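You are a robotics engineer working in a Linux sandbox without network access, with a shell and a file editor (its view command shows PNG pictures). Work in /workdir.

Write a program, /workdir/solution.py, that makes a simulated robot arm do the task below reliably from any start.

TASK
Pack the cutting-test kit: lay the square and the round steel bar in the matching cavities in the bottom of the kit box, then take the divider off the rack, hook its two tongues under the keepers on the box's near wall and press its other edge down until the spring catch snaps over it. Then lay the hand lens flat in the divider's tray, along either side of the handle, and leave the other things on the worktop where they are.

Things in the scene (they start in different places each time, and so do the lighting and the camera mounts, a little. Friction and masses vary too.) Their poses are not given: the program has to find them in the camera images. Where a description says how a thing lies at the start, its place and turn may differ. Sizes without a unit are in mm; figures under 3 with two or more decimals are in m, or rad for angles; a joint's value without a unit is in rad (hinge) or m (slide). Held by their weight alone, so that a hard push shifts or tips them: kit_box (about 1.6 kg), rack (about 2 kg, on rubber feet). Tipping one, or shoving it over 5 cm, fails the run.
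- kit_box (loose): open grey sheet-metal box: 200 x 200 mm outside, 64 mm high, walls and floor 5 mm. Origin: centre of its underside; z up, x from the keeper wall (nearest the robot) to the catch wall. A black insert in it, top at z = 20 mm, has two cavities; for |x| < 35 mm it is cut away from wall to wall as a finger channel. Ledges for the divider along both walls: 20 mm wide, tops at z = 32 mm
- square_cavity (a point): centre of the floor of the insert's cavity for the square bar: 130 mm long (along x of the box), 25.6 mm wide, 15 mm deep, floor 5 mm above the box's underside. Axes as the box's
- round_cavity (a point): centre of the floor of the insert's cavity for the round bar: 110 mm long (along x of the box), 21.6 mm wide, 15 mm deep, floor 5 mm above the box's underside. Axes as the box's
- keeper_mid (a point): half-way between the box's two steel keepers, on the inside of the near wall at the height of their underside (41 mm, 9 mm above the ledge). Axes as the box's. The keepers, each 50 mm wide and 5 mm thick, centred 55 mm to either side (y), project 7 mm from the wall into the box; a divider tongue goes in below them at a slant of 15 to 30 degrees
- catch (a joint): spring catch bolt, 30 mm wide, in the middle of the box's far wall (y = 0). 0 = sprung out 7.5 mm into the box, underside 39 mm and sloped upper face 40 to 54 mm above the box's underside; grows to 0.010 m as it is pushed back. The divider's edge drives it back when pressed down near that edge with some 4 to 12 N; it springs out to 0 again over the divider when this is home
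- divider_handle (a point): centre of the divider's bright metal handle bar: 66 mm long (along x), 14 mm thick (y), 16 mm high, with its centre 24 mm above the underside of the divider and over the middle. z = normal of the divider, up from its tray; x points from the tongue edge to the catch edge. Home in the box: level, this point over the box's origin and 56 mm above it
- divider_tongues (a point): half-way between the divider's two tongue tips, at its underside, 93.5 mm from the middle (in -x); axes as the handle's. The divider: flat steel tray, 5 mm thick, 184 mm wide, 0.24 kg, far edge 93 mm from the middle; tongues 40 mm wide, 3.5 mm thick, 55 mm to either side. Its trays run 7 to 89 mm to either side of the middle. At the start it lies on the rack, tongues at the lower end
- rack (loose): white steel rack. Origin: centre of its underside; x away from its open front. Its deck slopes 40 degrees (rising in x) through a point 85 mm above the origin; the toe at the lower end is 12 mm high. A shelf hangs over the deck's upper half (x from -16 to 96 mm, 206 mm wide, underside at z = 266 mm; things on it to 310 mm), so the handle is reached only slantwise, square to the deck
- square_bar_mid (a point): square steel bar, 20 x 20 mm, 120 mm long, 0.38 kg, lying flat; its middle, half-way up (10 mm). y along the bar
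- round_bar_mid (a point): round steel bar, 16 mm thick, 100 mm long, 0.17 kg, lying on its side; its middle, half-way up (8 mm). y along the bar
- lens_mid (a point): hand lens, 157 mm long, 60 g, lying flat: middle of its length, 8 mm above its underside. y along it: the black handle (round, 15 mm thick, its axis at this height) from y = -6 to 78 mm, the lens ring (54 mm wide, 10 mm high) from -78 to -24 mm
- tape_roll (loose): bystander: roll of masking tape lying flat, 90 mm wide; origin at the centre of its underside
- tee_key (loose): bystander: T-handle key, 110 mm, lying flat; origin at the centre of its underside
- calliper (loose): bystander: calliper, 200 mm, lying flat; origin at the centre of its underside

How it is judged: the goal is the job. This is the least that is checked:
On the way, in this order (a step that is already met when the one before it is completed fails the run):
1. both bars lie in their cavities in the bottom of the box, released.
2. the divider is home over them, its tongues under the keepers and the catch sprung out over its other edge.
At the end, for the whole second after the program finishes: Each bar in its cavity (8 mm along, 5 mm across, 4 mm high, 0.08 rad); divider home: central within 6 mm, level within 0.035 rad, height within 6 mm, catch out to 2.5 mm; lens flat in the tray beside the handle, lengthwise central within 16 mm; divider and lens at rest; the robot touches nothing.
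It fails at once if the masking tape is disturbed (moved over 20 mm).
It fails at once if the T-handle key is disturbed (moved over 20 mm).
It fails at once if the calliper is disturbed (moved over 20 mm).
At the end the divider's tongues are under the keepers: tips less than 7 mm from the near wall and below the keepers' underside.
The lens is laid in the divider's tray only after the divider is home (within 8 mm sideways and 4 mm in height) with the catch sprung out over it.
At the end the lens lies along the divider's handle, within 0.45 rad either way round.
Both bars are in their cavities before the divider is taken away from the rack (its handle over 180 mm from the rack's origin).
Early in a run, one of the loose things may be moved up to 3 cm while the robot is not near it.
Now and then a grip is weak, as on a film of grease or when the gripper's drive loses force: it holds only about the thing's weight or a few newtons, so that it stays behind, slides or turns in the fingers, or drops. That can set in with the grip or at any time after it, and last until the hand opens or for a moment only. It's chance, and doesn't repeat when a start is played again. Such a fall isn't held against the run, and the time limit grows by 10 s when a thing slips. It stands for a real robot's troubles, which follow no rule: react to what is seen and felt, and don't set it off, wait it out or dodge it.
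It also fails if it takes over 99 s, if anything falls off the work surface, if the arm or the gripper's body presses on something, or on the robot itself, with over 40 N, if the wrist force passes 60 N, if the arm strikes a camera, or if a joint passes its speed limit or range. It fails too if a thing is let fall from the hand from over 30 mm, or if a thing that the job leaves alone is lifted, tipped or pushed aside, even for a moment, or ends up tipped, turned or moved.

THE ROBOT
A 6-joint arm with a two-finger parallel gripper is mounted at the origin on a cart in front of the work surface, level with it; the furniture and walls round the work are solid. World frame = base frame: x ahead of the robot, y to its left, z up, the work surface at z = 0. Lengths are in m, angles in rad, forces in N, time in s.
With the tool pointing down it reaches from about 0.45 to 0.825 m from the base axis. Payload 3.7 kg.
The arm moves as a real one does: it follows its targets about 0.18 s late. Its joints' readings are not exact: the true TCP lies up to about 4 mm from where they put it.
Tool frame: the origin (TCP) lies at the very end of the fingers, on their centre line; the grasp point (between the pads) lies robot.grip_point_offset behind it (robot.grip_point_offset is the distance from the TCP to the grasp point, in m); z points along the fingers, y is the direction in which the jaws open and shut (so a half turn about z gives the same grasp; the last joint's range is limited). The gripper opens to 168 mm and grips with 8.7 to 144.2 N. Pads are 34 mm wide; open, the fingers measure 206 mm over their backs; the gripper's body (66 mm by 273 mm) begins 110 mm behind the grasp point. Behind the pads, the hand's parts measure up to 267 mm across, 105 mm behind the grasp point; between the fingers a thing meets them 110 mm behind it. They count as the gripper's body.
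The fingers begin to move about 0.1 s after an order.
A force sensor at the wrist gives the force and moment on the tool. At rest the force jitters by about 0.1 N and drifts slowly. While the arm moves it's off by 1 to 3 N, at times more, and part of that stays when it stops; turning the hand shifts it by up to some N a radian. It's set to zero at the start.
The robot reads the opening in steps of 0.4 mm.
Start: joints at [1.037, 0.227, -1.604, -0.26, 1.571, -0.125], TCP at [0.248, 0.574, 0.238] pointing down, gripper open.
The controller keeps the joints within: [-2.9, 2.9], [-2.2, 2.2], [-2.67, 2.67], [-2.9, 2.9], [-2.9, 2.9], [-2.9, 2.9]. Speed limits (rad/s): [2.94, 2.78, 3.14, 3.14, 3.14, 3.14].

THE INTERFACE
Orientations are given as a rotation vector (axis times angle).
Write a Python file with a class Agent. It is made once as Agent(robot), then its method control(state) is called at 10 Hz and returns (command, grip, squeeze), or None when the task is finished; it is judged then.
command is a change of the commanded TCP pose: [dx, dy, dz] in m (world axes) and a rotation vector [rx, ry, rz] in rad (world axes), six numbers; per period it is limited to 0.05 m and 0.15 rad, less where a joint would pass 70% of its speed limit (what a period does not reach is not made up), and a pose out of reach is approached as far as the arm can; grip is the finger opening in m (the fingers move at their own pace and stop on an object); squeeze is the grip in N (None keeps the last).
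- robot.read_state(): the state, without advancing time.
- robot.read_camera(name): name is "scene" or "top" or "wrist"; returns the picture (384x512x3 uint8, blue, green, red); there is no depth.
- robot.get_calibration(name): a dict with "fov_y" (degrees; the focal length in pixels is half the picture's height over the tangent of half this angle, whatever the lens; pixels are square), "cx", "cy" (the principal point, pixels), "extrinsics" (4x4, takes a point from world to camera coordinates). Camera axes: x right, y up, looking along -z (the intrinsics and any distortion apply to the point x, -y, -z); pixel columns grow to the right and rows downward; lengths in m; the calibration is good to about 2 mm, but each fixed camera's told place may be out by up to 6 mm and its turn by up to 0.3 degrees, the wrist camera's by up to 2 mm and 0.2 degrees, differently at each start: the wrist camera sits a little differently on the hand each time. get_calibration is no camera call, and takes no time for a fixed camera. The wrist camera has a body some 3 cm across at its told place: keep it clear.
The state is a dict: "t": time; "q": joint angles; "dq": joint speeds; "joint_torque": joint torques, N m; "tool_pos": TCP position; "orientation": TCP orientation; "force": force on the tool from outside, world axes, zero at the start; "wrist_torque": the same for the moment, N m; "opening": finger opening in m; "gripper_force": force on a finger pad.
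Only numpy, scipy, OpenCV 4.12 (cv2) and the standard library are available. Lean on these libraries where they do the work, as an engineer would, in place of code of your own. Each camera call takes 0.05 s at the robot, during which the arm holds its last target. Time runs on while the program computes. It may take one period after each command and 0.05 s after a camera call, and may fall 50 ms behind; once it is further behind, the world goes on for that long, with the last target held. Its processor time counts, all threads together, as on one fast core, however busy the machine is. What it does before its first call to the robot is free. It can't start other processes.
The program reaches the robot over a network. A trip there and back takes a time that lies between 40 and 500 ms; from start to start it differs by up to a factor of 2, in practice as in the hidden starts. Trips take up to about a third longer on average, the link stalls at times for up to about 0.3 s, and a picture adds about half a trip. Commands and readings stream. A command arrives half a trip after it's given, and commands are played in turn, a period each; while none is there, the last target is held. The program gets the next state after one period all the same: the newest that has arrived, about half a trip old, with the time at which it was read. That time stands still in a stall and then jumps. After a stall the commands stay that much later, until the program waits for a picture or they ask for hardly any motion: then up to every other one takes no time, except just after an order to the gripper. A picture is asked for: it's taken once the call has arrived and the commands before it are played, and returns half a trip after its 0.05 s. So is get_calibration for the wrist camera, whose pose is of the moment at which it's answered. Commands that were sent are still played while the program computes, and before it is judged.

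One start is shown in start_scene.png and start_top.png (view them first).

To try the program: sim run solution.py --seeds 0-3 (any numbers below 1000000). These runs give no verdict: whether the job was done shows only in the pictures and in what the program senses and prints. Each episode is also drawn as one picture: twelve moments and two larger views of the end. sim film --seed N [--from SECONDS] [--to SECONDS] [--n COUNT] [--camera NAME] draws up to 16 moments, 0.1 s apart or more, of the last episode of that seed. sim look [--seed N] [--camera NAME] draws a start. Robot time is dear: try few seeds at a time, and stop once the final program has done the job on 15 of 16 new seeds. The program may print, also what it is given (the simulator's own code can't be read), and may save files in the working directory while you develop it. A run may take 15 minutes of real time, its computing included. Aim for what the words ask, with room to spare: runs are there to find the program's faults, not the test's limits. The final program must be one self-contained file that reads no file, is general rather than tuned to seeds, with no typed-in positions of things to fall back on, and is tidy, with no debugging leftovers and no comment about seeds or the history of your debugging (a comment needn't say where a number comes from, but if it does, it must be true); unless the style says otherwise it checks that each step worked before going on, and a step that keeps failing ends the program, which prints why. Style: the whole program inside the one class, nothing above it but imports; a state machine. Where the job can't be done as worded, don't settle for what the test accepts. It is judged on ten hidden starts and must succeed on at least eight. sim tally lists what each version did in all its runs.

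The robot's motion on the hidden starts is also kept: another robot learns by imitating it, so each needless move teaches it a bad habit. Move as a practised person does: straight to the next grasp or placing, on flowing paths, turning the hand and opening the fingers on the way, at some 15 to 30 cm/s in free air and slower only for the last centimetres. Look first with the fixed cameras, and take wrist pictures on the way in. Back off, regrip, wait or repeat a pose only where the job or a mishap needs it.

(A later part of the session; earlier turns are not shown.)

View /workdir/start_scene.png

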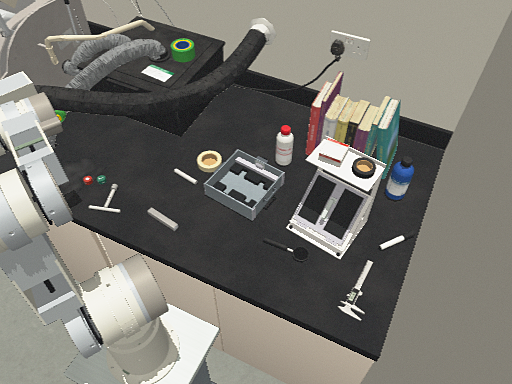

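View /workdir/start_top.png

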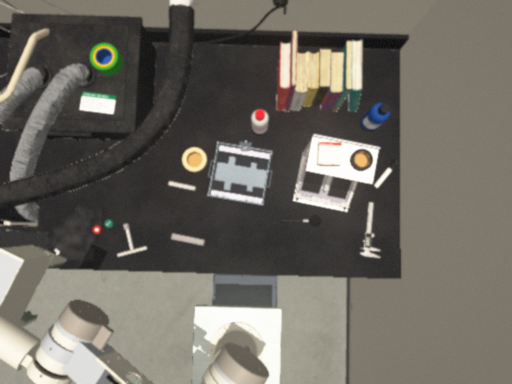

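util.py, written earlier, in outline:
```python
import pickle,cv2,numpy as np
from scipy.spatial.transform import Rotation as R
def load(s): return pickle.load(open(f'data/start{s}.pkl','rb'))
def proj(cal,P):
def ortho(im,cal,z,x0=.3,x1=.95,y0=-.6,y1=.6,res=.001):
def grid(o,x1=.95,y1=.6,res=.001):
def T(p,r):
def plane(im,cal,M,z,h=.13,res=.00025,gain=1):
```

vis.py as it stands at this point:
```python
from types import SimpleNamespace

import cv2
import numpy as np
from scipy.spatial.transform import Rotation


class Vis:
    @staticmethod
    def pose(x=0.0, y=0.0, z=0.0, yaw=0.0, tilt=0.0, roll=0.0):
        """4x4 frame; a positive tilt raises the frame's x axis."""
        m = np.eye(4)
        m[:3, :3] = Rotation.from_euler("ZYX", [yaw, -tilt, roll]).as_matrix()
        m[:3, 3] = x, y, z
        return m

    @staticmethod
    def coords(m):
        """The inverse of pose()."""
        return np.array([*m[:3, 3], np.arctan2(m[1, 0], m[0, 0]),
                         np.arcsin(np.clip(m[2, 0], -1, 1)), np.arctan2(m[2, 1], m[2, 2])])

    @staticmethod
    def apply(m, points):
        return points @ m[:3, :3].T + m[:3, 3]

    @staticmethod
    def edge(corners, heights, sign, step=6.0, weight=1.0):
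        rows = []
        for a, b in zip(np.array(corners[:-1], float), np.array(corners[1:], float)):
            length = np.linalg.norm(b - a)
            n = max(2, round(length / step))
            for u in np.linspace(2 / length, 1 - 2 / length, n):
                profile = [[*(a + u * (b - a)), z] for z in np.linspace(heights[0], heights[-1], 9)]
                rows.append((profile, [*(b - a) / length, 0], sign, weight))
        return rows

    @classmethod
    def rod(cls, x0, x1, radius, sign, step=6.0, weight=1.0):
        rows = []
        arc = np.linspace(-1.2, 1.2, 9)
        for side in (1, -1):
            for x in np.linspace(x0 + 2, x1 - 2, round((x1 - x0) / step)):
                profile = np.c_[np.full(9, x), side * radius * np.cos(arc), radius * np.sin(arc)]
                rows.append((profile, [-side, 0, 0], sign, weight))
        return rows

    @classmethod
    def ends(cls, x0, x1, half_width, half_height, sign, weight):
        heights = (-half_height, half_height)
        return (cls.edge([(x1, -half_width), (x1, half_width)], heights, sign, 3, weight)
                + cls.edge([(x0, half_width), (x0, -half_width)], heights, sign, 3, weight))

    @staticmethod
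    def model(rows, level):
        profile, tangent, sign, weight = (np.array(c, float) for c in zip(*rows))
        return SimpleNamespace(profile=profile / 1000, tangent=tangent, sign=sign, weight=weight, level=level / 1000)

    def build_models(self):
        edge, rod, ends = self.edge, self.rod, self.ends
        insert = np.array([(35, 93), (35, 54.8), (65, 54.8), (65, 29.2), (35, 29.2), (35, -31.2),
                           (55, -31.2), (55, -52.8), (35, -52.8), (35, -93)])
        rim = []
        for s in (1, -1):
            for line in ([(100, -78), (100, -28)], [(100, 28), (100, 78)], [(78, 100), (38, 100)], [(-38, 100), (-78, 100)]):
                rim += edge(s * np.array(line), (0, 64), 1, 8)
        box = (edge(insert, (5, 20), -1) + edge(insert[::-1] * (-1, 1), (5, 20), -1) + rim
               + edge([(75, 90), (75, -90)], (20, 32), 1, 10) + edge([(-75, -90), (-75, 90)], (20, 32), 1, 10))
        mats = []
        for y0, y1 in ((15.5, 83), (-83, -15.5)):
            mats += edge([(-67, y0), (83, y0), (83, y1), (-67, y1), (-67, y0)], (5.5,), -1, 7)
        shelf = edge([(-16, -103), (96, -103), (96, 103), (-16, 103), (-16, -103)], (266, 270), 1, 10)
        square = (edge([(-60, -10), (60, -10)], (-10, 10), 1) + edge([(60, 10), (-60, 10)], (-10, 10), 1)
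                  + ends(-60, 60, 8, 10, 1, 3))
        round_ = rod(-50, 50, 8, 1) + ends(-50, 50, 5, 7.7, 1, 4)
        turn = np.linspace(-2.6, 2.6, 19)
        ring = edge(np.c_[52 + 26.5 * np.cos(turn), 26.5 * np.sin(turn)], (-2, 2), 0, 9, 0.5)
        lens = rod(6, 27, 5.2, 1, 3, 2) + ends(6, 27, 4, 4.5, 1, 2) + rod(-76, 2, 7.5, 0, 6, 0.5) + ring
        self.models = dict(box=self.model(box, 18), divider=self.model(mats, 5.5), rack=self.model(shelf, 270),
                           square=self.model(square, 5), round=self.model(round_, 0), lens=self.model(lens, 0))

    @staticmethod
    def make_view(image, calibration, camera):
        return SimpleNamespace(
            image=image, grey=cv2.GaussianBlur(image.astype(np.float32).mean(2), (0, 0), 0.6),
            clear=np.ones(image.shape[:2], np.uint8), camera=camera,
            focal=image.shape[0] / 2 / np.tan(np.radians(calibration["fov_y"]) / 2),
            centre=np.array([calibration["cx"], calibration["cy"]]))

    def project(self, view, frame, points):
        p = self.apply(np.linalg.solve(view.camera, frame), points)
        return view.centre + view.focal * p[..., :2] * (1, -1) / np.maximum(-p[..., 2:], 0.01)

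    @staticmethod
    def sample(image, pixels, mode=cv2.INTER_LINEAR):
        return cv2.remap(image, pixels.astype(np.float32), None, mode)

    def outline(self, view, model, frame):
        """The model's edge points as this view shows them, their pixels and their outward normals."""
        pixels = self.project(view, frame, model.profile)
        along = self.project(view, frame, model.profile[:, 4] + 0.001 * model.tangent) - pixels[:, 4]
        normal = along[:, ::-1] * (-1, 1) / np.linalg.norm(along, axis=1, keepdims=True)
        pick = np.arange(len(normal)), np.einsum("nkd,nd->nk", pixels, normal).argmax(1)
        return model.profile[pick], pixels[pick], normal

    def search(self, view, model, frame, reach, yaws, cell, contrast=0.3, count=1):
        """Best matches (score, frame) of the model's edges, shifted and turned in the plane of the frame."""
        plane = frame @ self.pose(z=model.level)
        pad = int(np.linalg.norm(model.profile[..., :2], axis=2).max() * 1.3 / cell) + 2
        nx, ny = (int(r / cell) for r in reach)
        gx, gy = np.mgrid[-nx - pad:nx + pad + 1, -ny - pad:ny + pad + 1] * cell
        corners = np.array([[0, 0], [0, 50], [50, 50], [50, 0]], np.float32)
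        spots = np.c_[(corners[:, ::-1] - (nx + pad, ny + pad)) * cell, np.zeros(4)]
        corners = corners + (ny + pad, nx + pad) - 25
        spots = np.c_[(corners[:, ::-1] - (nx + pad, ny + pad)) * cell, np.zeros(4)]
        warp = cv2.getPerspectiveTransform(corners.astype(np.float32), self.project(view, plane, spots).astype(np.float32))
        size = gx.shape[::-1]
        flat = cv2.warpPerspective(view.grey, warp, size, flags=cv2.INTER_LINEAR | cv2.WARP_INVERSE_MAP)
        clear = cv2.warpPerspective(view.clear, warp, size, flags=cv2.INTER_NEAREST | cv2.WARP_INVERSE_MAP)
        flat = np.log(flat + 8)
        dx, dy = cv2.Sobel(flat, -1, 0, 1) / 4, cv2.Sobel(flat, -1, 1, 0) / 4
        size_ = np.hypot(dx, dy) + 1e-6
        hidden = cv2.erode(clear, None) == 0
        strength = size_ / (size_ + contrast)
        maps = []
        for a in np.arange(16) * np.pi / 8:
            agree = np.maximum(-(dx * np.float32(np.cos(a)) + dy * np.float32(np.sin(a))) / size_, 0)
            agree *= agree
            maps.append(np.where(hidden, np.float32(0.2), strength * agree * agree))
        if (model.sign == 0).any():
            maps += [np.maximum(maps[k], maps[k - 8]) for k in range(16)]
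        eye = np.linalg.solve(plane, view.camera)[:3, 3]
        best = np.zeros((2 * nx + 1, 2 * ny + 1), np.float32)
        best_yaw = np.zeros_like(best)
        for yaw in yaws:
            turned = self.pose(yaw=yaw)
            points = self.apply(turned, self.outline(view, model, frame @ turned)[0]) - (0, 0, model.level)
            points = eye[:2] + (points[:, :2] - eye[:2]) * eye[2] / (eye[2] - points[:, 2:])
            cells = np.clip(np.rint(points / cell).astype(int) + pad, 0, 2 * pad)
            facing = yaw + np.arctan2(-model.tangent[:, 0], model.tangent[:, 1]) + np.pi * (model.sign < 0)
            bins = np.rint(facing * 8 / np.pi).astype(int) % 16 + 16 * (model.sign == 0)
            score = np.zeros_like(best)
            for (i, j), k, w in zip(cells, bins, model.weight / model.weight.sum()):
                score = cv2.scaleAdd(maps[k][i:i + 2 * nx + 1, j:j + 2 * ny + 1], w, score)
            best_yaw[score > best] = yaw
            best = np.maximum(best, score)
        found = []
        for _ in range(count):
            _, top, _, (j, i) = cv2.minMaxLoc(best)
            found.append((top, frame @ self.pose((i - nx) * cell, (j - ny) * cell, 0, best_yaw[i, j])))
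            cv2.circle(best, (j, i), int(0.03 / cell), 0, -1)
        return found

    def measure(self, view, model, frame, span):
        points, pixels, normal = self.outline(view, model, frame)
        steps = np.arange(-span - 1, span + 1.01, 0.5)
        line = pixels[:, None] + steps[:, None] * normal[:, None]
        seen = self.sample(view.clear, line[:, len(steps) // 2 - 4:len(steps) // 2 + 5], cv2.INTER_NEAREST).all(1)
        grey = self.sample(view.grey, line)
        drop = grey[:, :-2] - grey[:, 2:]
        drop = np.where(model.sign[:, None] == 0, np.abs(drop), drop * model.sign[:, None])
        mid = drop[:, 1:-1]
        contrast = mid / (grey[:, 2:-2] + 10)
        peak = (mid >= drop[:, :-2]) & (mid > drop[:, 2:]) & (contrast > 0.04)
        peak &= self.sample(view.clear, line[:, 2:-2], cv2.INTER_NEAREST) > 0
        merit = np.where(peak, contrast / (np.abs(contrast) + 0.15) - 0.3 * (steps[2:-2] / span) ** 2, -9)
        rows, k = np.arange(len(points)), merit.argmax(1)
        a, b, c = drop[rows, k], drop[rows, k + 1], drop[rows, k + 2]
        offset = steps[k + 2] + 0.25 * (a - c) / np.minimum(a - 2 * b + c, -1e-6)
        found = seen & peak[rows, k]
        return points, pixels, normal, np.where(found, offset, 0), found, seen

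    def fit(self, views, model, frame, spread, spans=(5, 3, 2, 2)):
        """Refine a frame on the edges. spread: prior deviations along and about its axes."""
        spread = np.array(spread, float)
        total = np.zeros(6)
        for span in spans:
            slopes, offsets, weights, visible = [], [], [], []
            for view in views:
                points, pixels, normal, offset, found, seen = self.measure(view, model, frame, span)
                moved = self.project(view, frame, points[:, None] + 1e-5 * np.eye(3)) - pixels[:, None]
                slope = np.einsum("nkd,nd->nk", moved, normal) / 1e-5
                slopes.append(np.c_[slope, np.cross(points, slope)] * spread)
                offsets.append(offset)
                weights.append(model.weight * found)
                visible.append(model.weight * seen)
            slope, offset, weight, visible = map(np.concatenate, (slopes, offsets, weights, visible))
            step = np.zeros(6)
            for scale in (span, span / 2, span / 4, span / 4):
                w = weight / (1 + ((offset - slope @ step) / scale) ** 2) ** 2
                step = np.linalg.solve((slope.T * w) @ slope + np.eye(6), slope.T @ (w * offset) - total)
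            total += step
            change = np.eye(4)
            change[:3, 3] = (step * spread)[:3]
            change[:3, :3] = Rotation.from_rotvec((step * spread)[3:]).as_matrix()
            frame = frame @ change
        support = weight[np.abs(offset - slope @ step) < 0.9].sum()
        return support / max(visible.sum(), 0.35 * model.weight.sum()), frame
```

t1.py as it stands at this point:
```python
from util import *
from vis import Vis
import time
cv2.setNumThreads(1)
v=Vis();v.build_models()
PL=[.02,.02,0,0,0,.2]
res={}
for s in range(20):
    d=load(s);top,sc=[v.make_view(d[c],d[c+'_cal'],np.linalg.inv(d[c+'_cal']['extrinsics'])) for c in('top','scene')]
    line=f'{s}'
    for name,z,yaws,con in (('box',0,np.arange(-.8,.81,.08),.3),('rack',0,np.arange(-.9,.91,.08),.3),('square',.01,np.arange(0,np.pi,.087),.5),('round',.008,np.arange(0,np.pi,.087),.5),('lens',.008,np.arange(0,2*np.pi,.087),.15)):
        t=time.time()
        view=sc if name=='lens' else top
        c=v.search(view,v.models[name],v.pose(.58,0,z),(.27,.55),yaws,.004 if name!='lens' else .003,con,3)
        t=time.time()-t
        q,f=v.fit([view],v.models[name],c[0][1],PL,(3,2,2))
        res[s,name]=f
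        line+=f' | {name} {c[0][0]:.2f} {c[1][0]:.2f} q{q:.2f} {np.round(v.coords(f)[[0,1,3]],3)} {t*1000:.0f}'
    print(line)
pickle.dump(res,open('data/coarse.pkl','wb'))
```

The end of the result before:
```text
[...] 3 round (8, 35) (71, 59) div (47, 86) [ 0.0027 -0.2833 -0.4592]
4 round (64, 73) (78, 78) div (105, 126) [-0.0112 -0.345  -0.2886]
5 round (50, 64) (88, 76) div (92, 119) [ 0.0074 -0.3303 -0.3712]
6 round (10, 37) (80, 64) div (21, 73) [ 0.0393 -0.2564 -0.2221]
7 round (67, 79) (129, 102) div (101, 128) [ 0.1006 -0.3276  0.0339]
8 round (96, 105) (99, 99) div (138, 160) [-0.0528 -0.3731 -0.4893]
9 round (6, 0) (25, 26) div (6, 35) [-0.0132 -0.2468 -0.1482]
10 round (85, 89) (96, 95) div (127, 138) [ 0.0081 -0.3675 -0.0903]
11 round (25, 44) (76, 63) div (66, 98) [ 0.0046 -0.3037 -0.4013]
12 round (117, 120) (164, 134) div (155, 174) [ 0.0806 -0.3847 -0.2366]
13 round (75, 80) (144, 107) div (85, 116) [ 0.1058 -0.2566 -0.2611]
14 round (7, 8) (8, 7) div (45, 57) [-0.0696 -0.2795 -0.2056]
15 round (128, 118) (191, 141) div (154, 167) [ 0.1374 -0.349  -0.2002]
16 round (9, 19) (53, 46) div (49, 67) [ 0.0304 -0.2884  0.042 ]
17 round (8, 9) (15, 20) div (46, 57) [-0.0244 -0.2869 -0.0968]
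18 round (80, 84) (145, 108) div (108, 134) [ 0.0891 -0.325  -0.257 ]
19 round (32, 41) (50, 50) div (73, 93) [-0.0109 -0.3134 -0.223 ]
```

```bash
cd /workdir; python3 - <<'E'
from util import *
d=load(0)
g=lambda im:(255*(im/255.)**.5).astype(np.uint8)
rows=[]
for z in (.2,.35,.5):
    rows.append(np.hstack([grid(g(ortho(d[c],d[c+'_cal'],z,x0=.2,x1=1.1,y0=0,y1=.9,res=.0015)),1.1,.9,.0015) for c in ('top','scene')]))
cv2.imwrite('/tmp/a.png',np.vstack(rows))
E
cat > fing2.py <<'E'
from util import *
from vis import Vis
from scipy.optimize import least_squares
v=Vis()
P,L=pickle.load(open('data/tour0.pkl','rb'))
obs=[]
d0=load(0);T0=T(d0['state']['tool_pos'],R.from_rotvec(d0['state']['orientation']))
mount=np.linalg.inv(T0)@np.linalg.inv(d0['wrist_cal']['extrinsics'])
items=[(s,load(s)['wrist'],.168) for s in range(20)]+[(0,p['im'],p['b']['opening']) for p in P if p['cam']=='wrist']
def model(o,par):
    xt,a,zp,xb=par;rows=[]
    for s in (1,-1):
        y=s*(o*500+a)
        for z in np.linspace(-5,zp+4,12): rows.append(([[xt,y,z]]*9,[0,0,s],1,1))
        for x in np.linspace(xt-2,-2,12): rows.append(([[x,y,zp]]*9,[s,0,0],1,1))
    return v.model(rows,0)
def view(im,cam):
    w=v.make_view(im,d0['wrist_cal'],cam);f=cv2.GaussianBlur(im.astype(np.float32),(0,0),.6)
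    w.grey=50+300*(f[...,2]-f[...,1])/(f[...,2]+f[...,1]+1);return w
par=np.array([12,10,-60,33.])
os_=[]
for s,im,o in (items[0],items[-1]):
    w=view(im,mount);m=model(o,par);m.sign[:]=0
    os_.append(draw(v,w,m,np.eye(4))[550:950]); os_.append(cv2.cvtColor(cv2.resize(np.clip(w.grey*2,0,255).astype(np.uint8),None,fx=3,fy=3),cv2.COLOR_GRAY2BGR)[550:950])
cv2.imwrite('/tmp/b.png',np.vstack(os_))
E
python3 fing2.py
```

View /tmp/a.png

View /tmp/b.png

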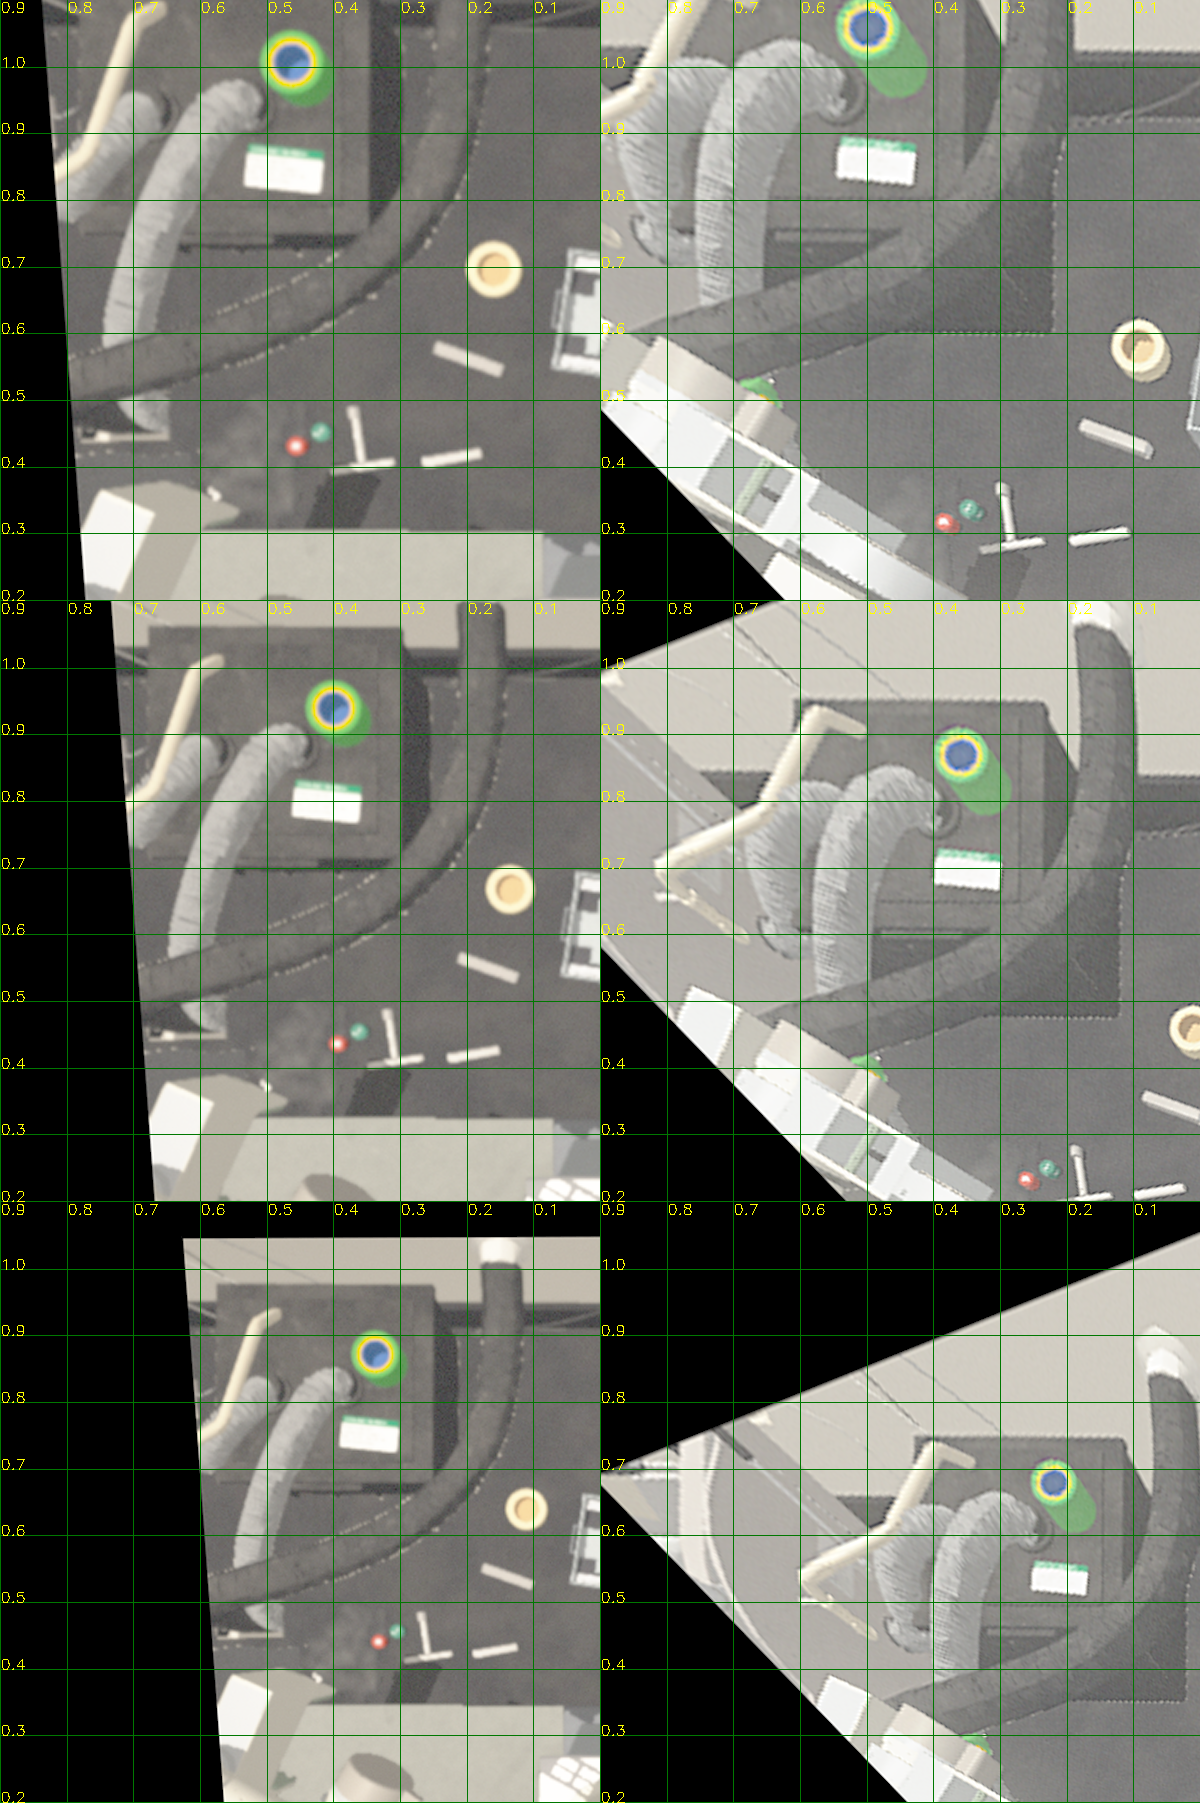

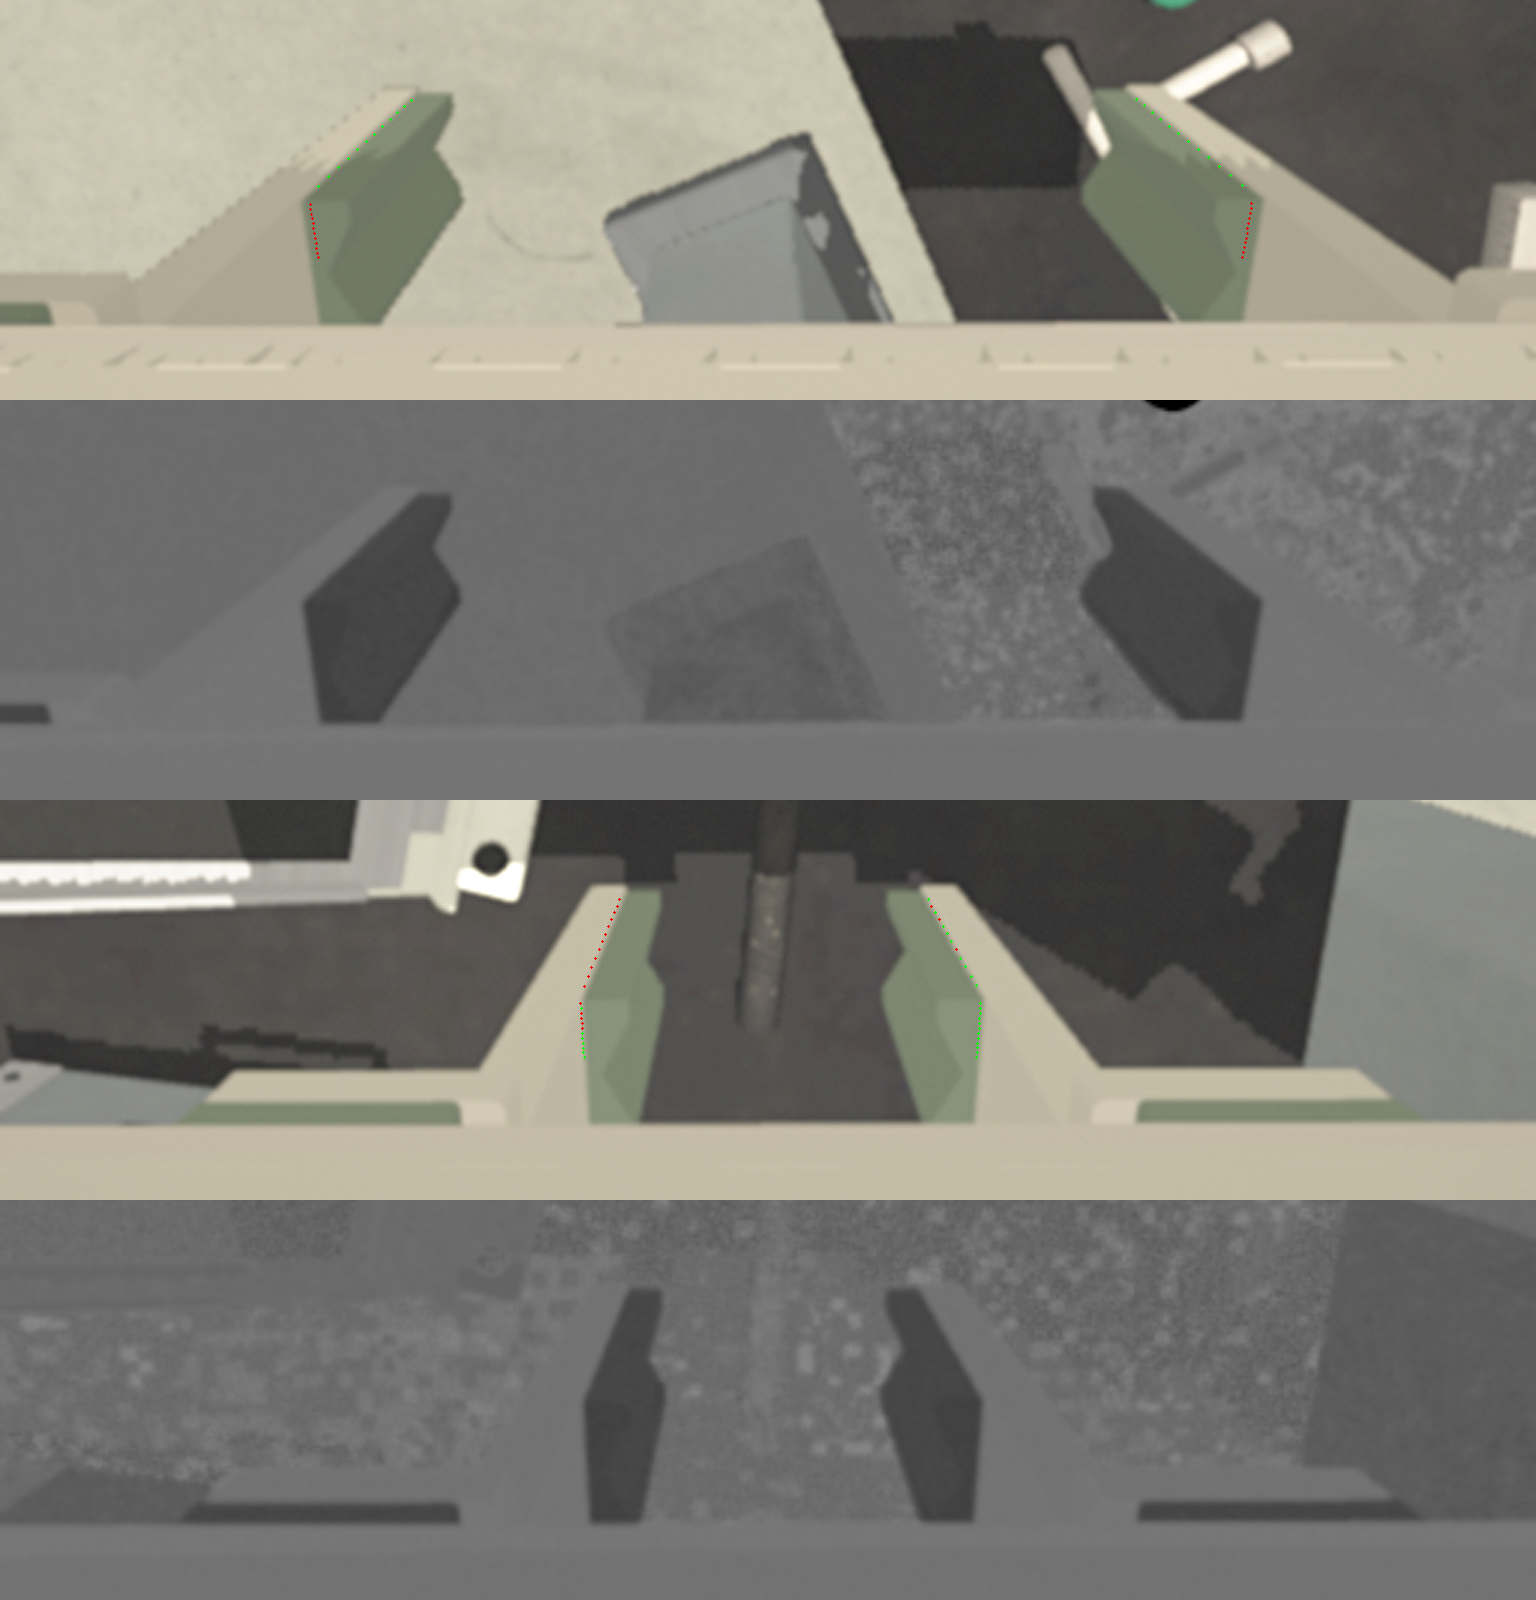

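```bash
cd /workdir; python3 - <<'E'
from util import *
g=lambda im:np.clip(400*(im/255.)**.8,0,255).astype(np.uint8)
D=[load(s) for s in range(20)]
rows=[]
for z in (.22,.26,.30):
    o=[np.mean([g(ortho(d[c],d[c+'_cal'],z,x0=.45,x1=1.05,y0=.05,y1=.75,res=.001)) for d in D],0).astype(np.uint8) for c in ('top','scene')]
    rows.append(np.hstack([grid(a,1.05,.75,.001) for a in o]))
cv2.imwrite('/tmp/a.png',np.vstack(rows))
E
```

View /tmp/a.png

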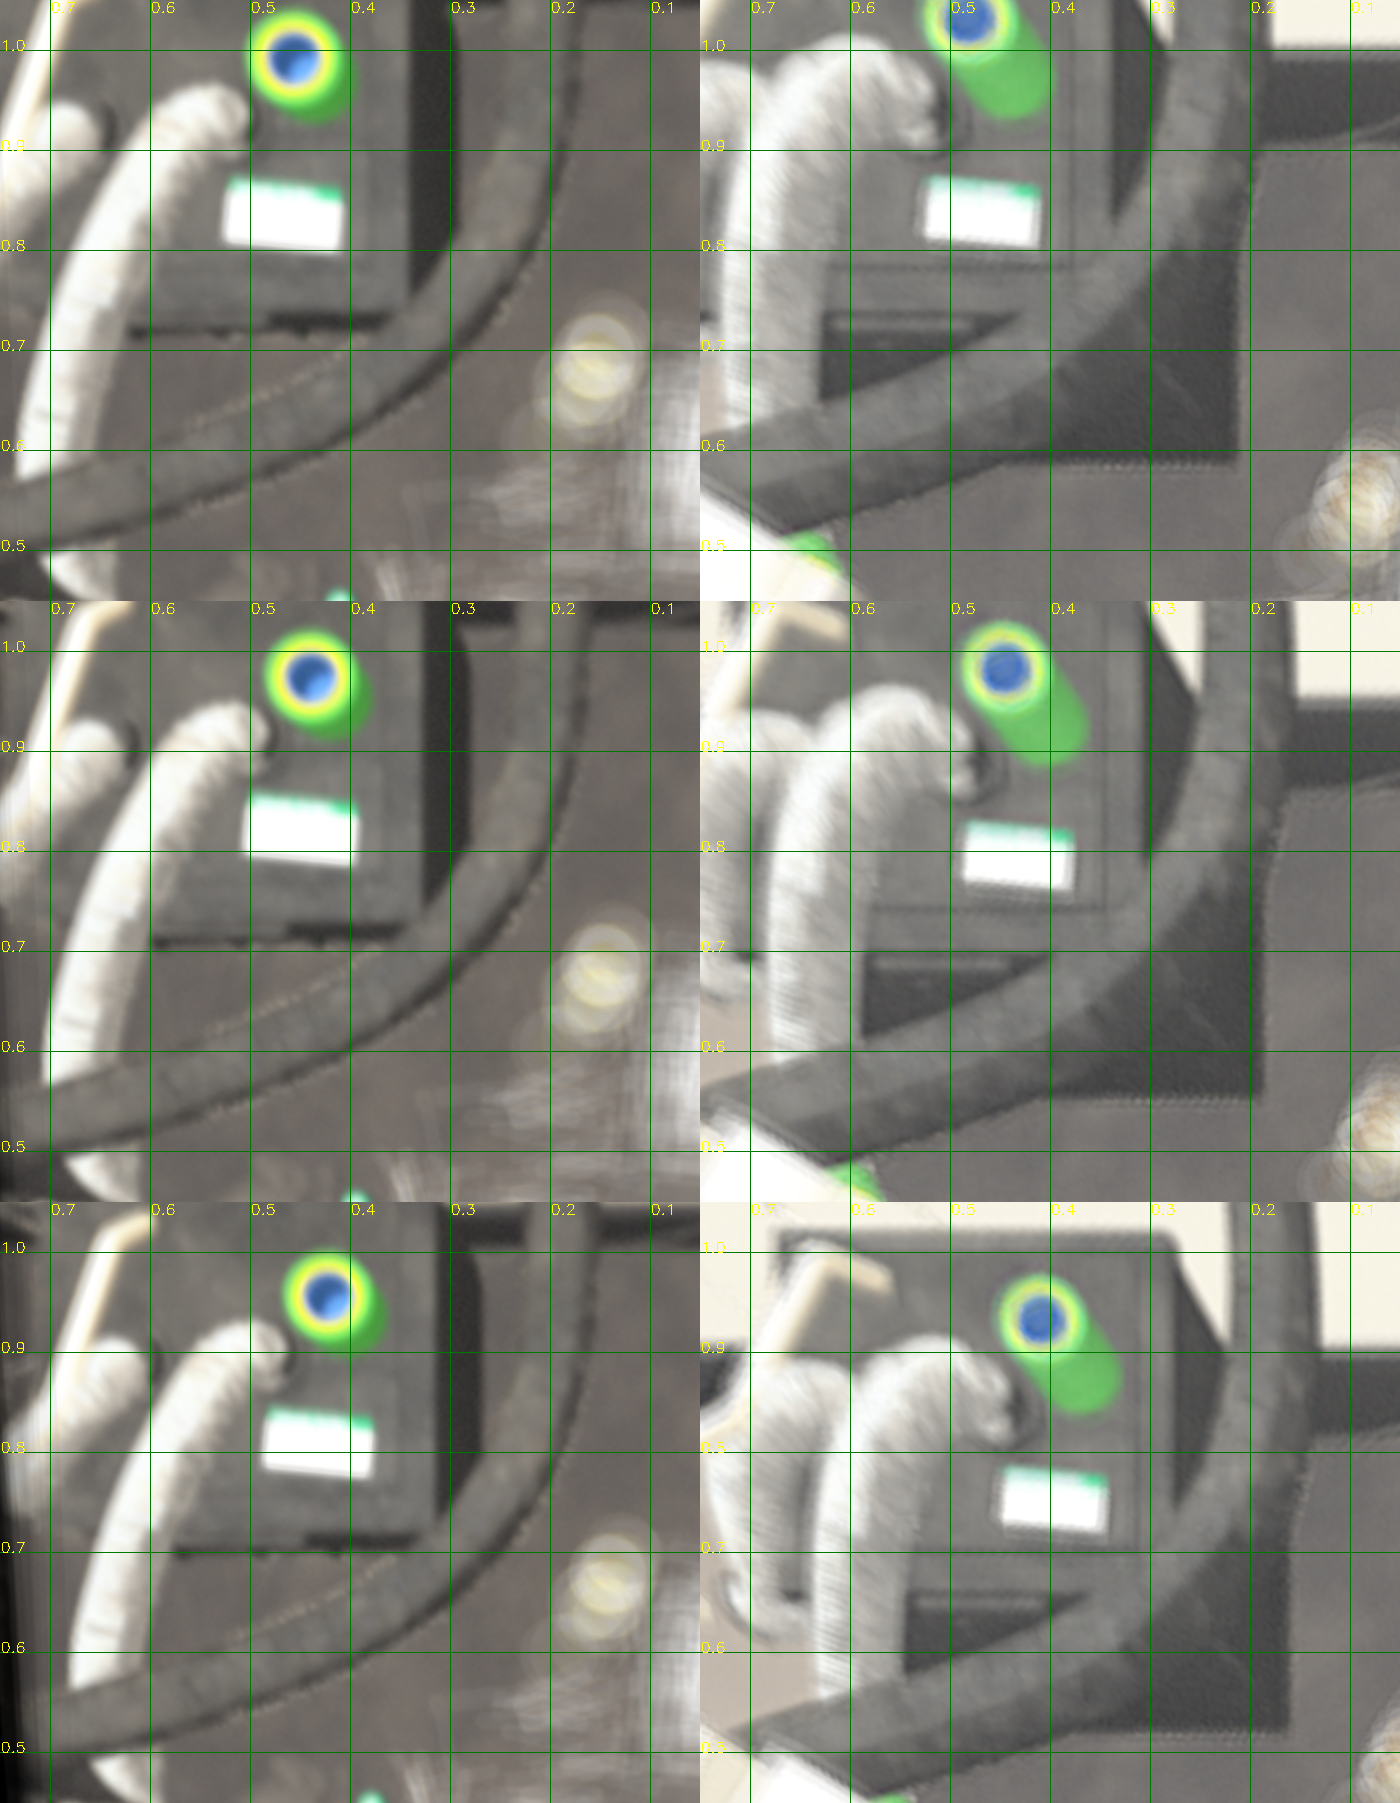

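```bash
cd /workdir; python3 - <<'E'
s=open('vis.py').read()
s=s.replace('''    def model(rows, level):''','''    def model(rows, level, around=()):''')
s=s.replace("weight=weight, level=level / 1000)","weight=weight,\n                               level=level / 1000, around=np.reshape(around, (-1, 2)) / 1000)")
s=s.replace('''        self.models = dict(box''','''        def halo(x, y): return [(a, b) for a in np.linspace(-x, x, 7) for b in (-y, y)] + [(a, b) for a in (-x, x) for b in (-6, 0, 6)]
        dark = [(x, y) for x in (-60, -40, -25, -10, 45, 60) for y in (-12, 0, 12)] + [(16, -20), (16, 20)]
        self.models = dict(box''')
s=s.replace("self.model(square, 5)","self.model(square, 5, halo(72, 23))").replace("self.model(round_, 0)","self.model(round_, 0, halo(60, 19))").replace("self.model(lens, 0)","self.model(lens, 0, dark)")
s=s.replace("contrast=0.3, count=1)","contrast=0.3, count=1, alone=False)")
s=s.replace('''        eye = np''','''        bright = np.clip(flat - np.median(flat) - 0.3, 0, 1) * ~hidden
        eye = np''')
s=s.replace('''            best_yaw[score''','''            if alone:
                for i, j in np.rint(model.around @ turned[:2, :2].T / cell).astype(int) + pad:
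                    score = cv2.scaleAdd(bright[i:i + 2 * nx + 1, j:j + 2 * ny + 1], -1 / len(model.around), score)
            best_yaw[score''')
s=s.replace("(96, -103), (96, 103), (-16, 103), (-16, -103)], (266, 270), 1, 10)","(90, -103)], (266, 270), 1, 10)").replace("edge([(-16, -103), (90","edge([(90, 103), (-16, 103), (-16, -103), (90")
s=s.replace("        mats = []","        mats = []")
open('vis.py','w').write(s)
s=open('t1.py').read()
s=s.replace("con,3)","con,3,name not in('box','rack'))").replace("np.arange(0,2*np.pi,.087)","np.arange(0,2*np.pi,.11)")
open('t1.py','w').write(s)
E
python3 t1.py | cut -d'|' -f1,3-
```

```text
0 | rack 0.54 0.47 q0.86 [ 0.615 -0.317 -0.263] 22 | square 0.52 0.45 q1.00 [0.577 0.235 1.227] 33 | round 0.49 0.36 q1.00 [0.405 0.264 1.743] 30 | lens 0.50 0.40 q0.92 [ 0.454 -0.225 -1.653] 100
1 | rack 0.60 0.47 q0.86 [ 0.65  -0.253 -0.199] 22 | square 0.51 0.48 q1.00 [0.439 0.246 1.604] 33 | round 0.53 0.52 q1.00 [0.494 0.202 1.468] 30 | lens 0.54 0.39 q0.93 [ 0.43  -0.2   -1.172] 108
2 | rack 0.63 0.49 q0.74 [ 0.639 -0.255 -0.353] 20 | square 0.51 0.50 q1.00 [0.593 0.245 1.64 ] 31 | round 0.53 0.52 q0.78 [ 0.645 -0.524  2.475] 28 | lens 0.55 0.43 q0.96 [ 0.455 -0.182 -1.43 ] 113
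3 | rack 0.58 0.48 q0.81 [ 0.591 -0.309 -0.431] 21 | square 0.50 0.42 q1.00 [0.473 0.243 1.99 ] 31 | round 0.54 0.33 q1.00 [0.569 0.285 1.459] 27 | lens 0.54 0.40 q0.72 [ 0.421 -0.204 -1.374] 99
4 | rack 0.59 0.49 q0.88 [ 0.59  -0.32  -0.417] 20 | square 0.51 0.49 q1.00 [0.426 0.254 1.304] 32 | round 0.51 0.38 q1.00 [0.546 0.306 1.514] 28 | lens 0.51 0.39 q0.90 [ 0.408 -0.137 -1.261] 100
5 | rack 0.62 0.48 q1.00 [ 0.601 -0.305 -0.436] 18 | square 0.52 0.43 q1.00 [0.512 0.229 1.949] 30 | round 0.53 0.38 q1.00 [0.378 0.332 1.201] 27 | lens 0.54 0.43 q0.89 [ 0.415 -0.132 -1.295] 101
6 | rack 0.59 0.44 q0.88 [ 0.609 -0.262 -0.281] 21 | square 0.51 0.43 q1.00 [0.571 0.28  1.667] 32 | round 0.51 0.49 q1.00 [0.36  0.301 1.751] 28 | lens 0.55 0.39 q0.80 [ 0.43  -0.169 -1.229] 104
7 | rack 0.67 0.47 q1.00 [ 0.651 -0.292 -0.047] 20 | square 0.53 0.51 q1.00 [0.447 0.277 1.49 ] 30 | round 0.52 0.51 q1.00 [0.553 0.248 1.803] 27 | lens 0.58 0.42 q0.76 [ 0.422 -0.191 -1.595] 106
8 | rack 0.59 0.50 q0.86 [ 0.595 -0.329 -0.404] 20 | square 0.51 0.44 q1.00 [0.485 0.185 1.325] 31 | round 0.53 0.38 q1.00 [0.552 0.25  1.528] 28 | lens 0.51 0.40 q0.92 [ 0.403 -0.263 -1.918] 111
9 | rack 0.62 0.51 q1.00 [ 0.653 -0.275 -0.07 ] 21 | square 0.52 0.46 q1.00 [0.584 0.215 1.874] 31 | round 0.56 0.52 q1.00 [0.46  0.252 1.564] 26 | lens 0.51 0.42 q0.78 [ 0.451 -0.162 -1.332] 101
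10 | rack 0.53 0.45 q0.91 [ 0.628 -0.325 -0.197] 18 | square 0.50 0.45 q1.00 [0.398 0.264 1.923] 30 | round 0.51 0.36 q1.00 [0.544 0.253 1.924] 28 | lens 0.49 0.44 q0.87 [ 0.401 -0.238 -1.509] 100
11 | rack 0.53 0.47 q0.74 [ 0.56  -0.324 -0.549] 20 | square 0.52 0.42 q1.00 [0.484 0.26  1.729] 31 | round 0.50 0.38 q1.00 [0.542 0.205 1.641] 27 | lens 0.52 0.44 q0.65 [ 0.378 -0.255 -1.583] 104
12 | rack 0.57 0.48 q0.95 [ 0.612 -0.318 -0.339] 20 | square 0.50 0.44 q1.00 [0.583 0.331 1.671] 30 | round 0.49 0.34 q1.00 [0.438 0.266 1.367] 26 | lens 0.51 0.40 q0.76 [ 0.455 -0.135 -1.715] 101
13 | rack 0.63 0.48 q1.00 [ 0.659 -0.227 -0.333] 18 | square 0.50 0.47 q1.00 [0.508 0.243 1.647] 29 | round 0.53 0.50 q1.00 [0.387 0.257 1.603] 25 | lens 0.53 0.43 q0.79 [ 0.47  -0.175 -1.194] 94
14 | rack 0.55 0.47 q0.74 [ 0.585 -0.233 -0.122] 20 | square 0.51 0.47 q1.00 [0.46  0.268 1.591] 31 | round 0.52 0.52 q0.78 [ 0.64  -0.52   2.459] 27 | lens 0.45 0.45 q0.88 [ 0.391 -0.222 -1.397] 105
15 | rack 0.62 0.46 q1.00 [ 0.62  -0.299 -0.327] 20 | square 0.53 0.44 q1.00 [0.388 0.296 1.902] 32 | round 0.51 0.44 q1.00 [0.6   0.272 2.09 ] 27 | lens 0.57 0.40 q0.94 [ 0.452 -0.224 -1.273] 103
16 | rack 0.67 0.49 q0.93 [ 0.653 -0.298 -0.042] 18 | square 0.50 0.45 q1.00 [0.567 0.244 1.779] 31 | round 0.52 0.51 q1.00 [0.38  0.221 1.255] 28 | lens 0.56 0.41 q0.75 [ 0.411 -0.214 -1.689] 94
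17 | rack 0.61 0.45 q1.00 [ 0.587 -0.287 -0.135] 18 | square 0.51 0.48 q1.00 [0.359 0.262 1.095] 30 | round 0.49 0.44 q1.00 [0.526 0.275 1.367] 26 | lens 0.53 0.43 q0.86 [ 0.415 -0.188 -1.303] 96
18 | rack 0.56 0.49 q0.88 [ 0.605 -0.322 -0.376] 18 | square 0.48 0.39 q1.00 [0.441 0.304 1.32 ] 28 | round 0.48 0.33 q1.00 [0.5   0.222 1.758] 24 | lens 0.50 0.39 q0.96 [ 0.408 -0.141 -1.049] 89
19 | rack 0.61 0.47 q0.98 [ 0.56  -0.277 -0.354] 18 | square 0.50 0.41 q1.00 [0.437 0.271 1.686] 28 | round 0.51 0.43 q1.00 [0.588 0.264 1.992] 25 | lens 0.51 0.42 q0.75 [ 0.376 -0.203 -1.302] 93
```

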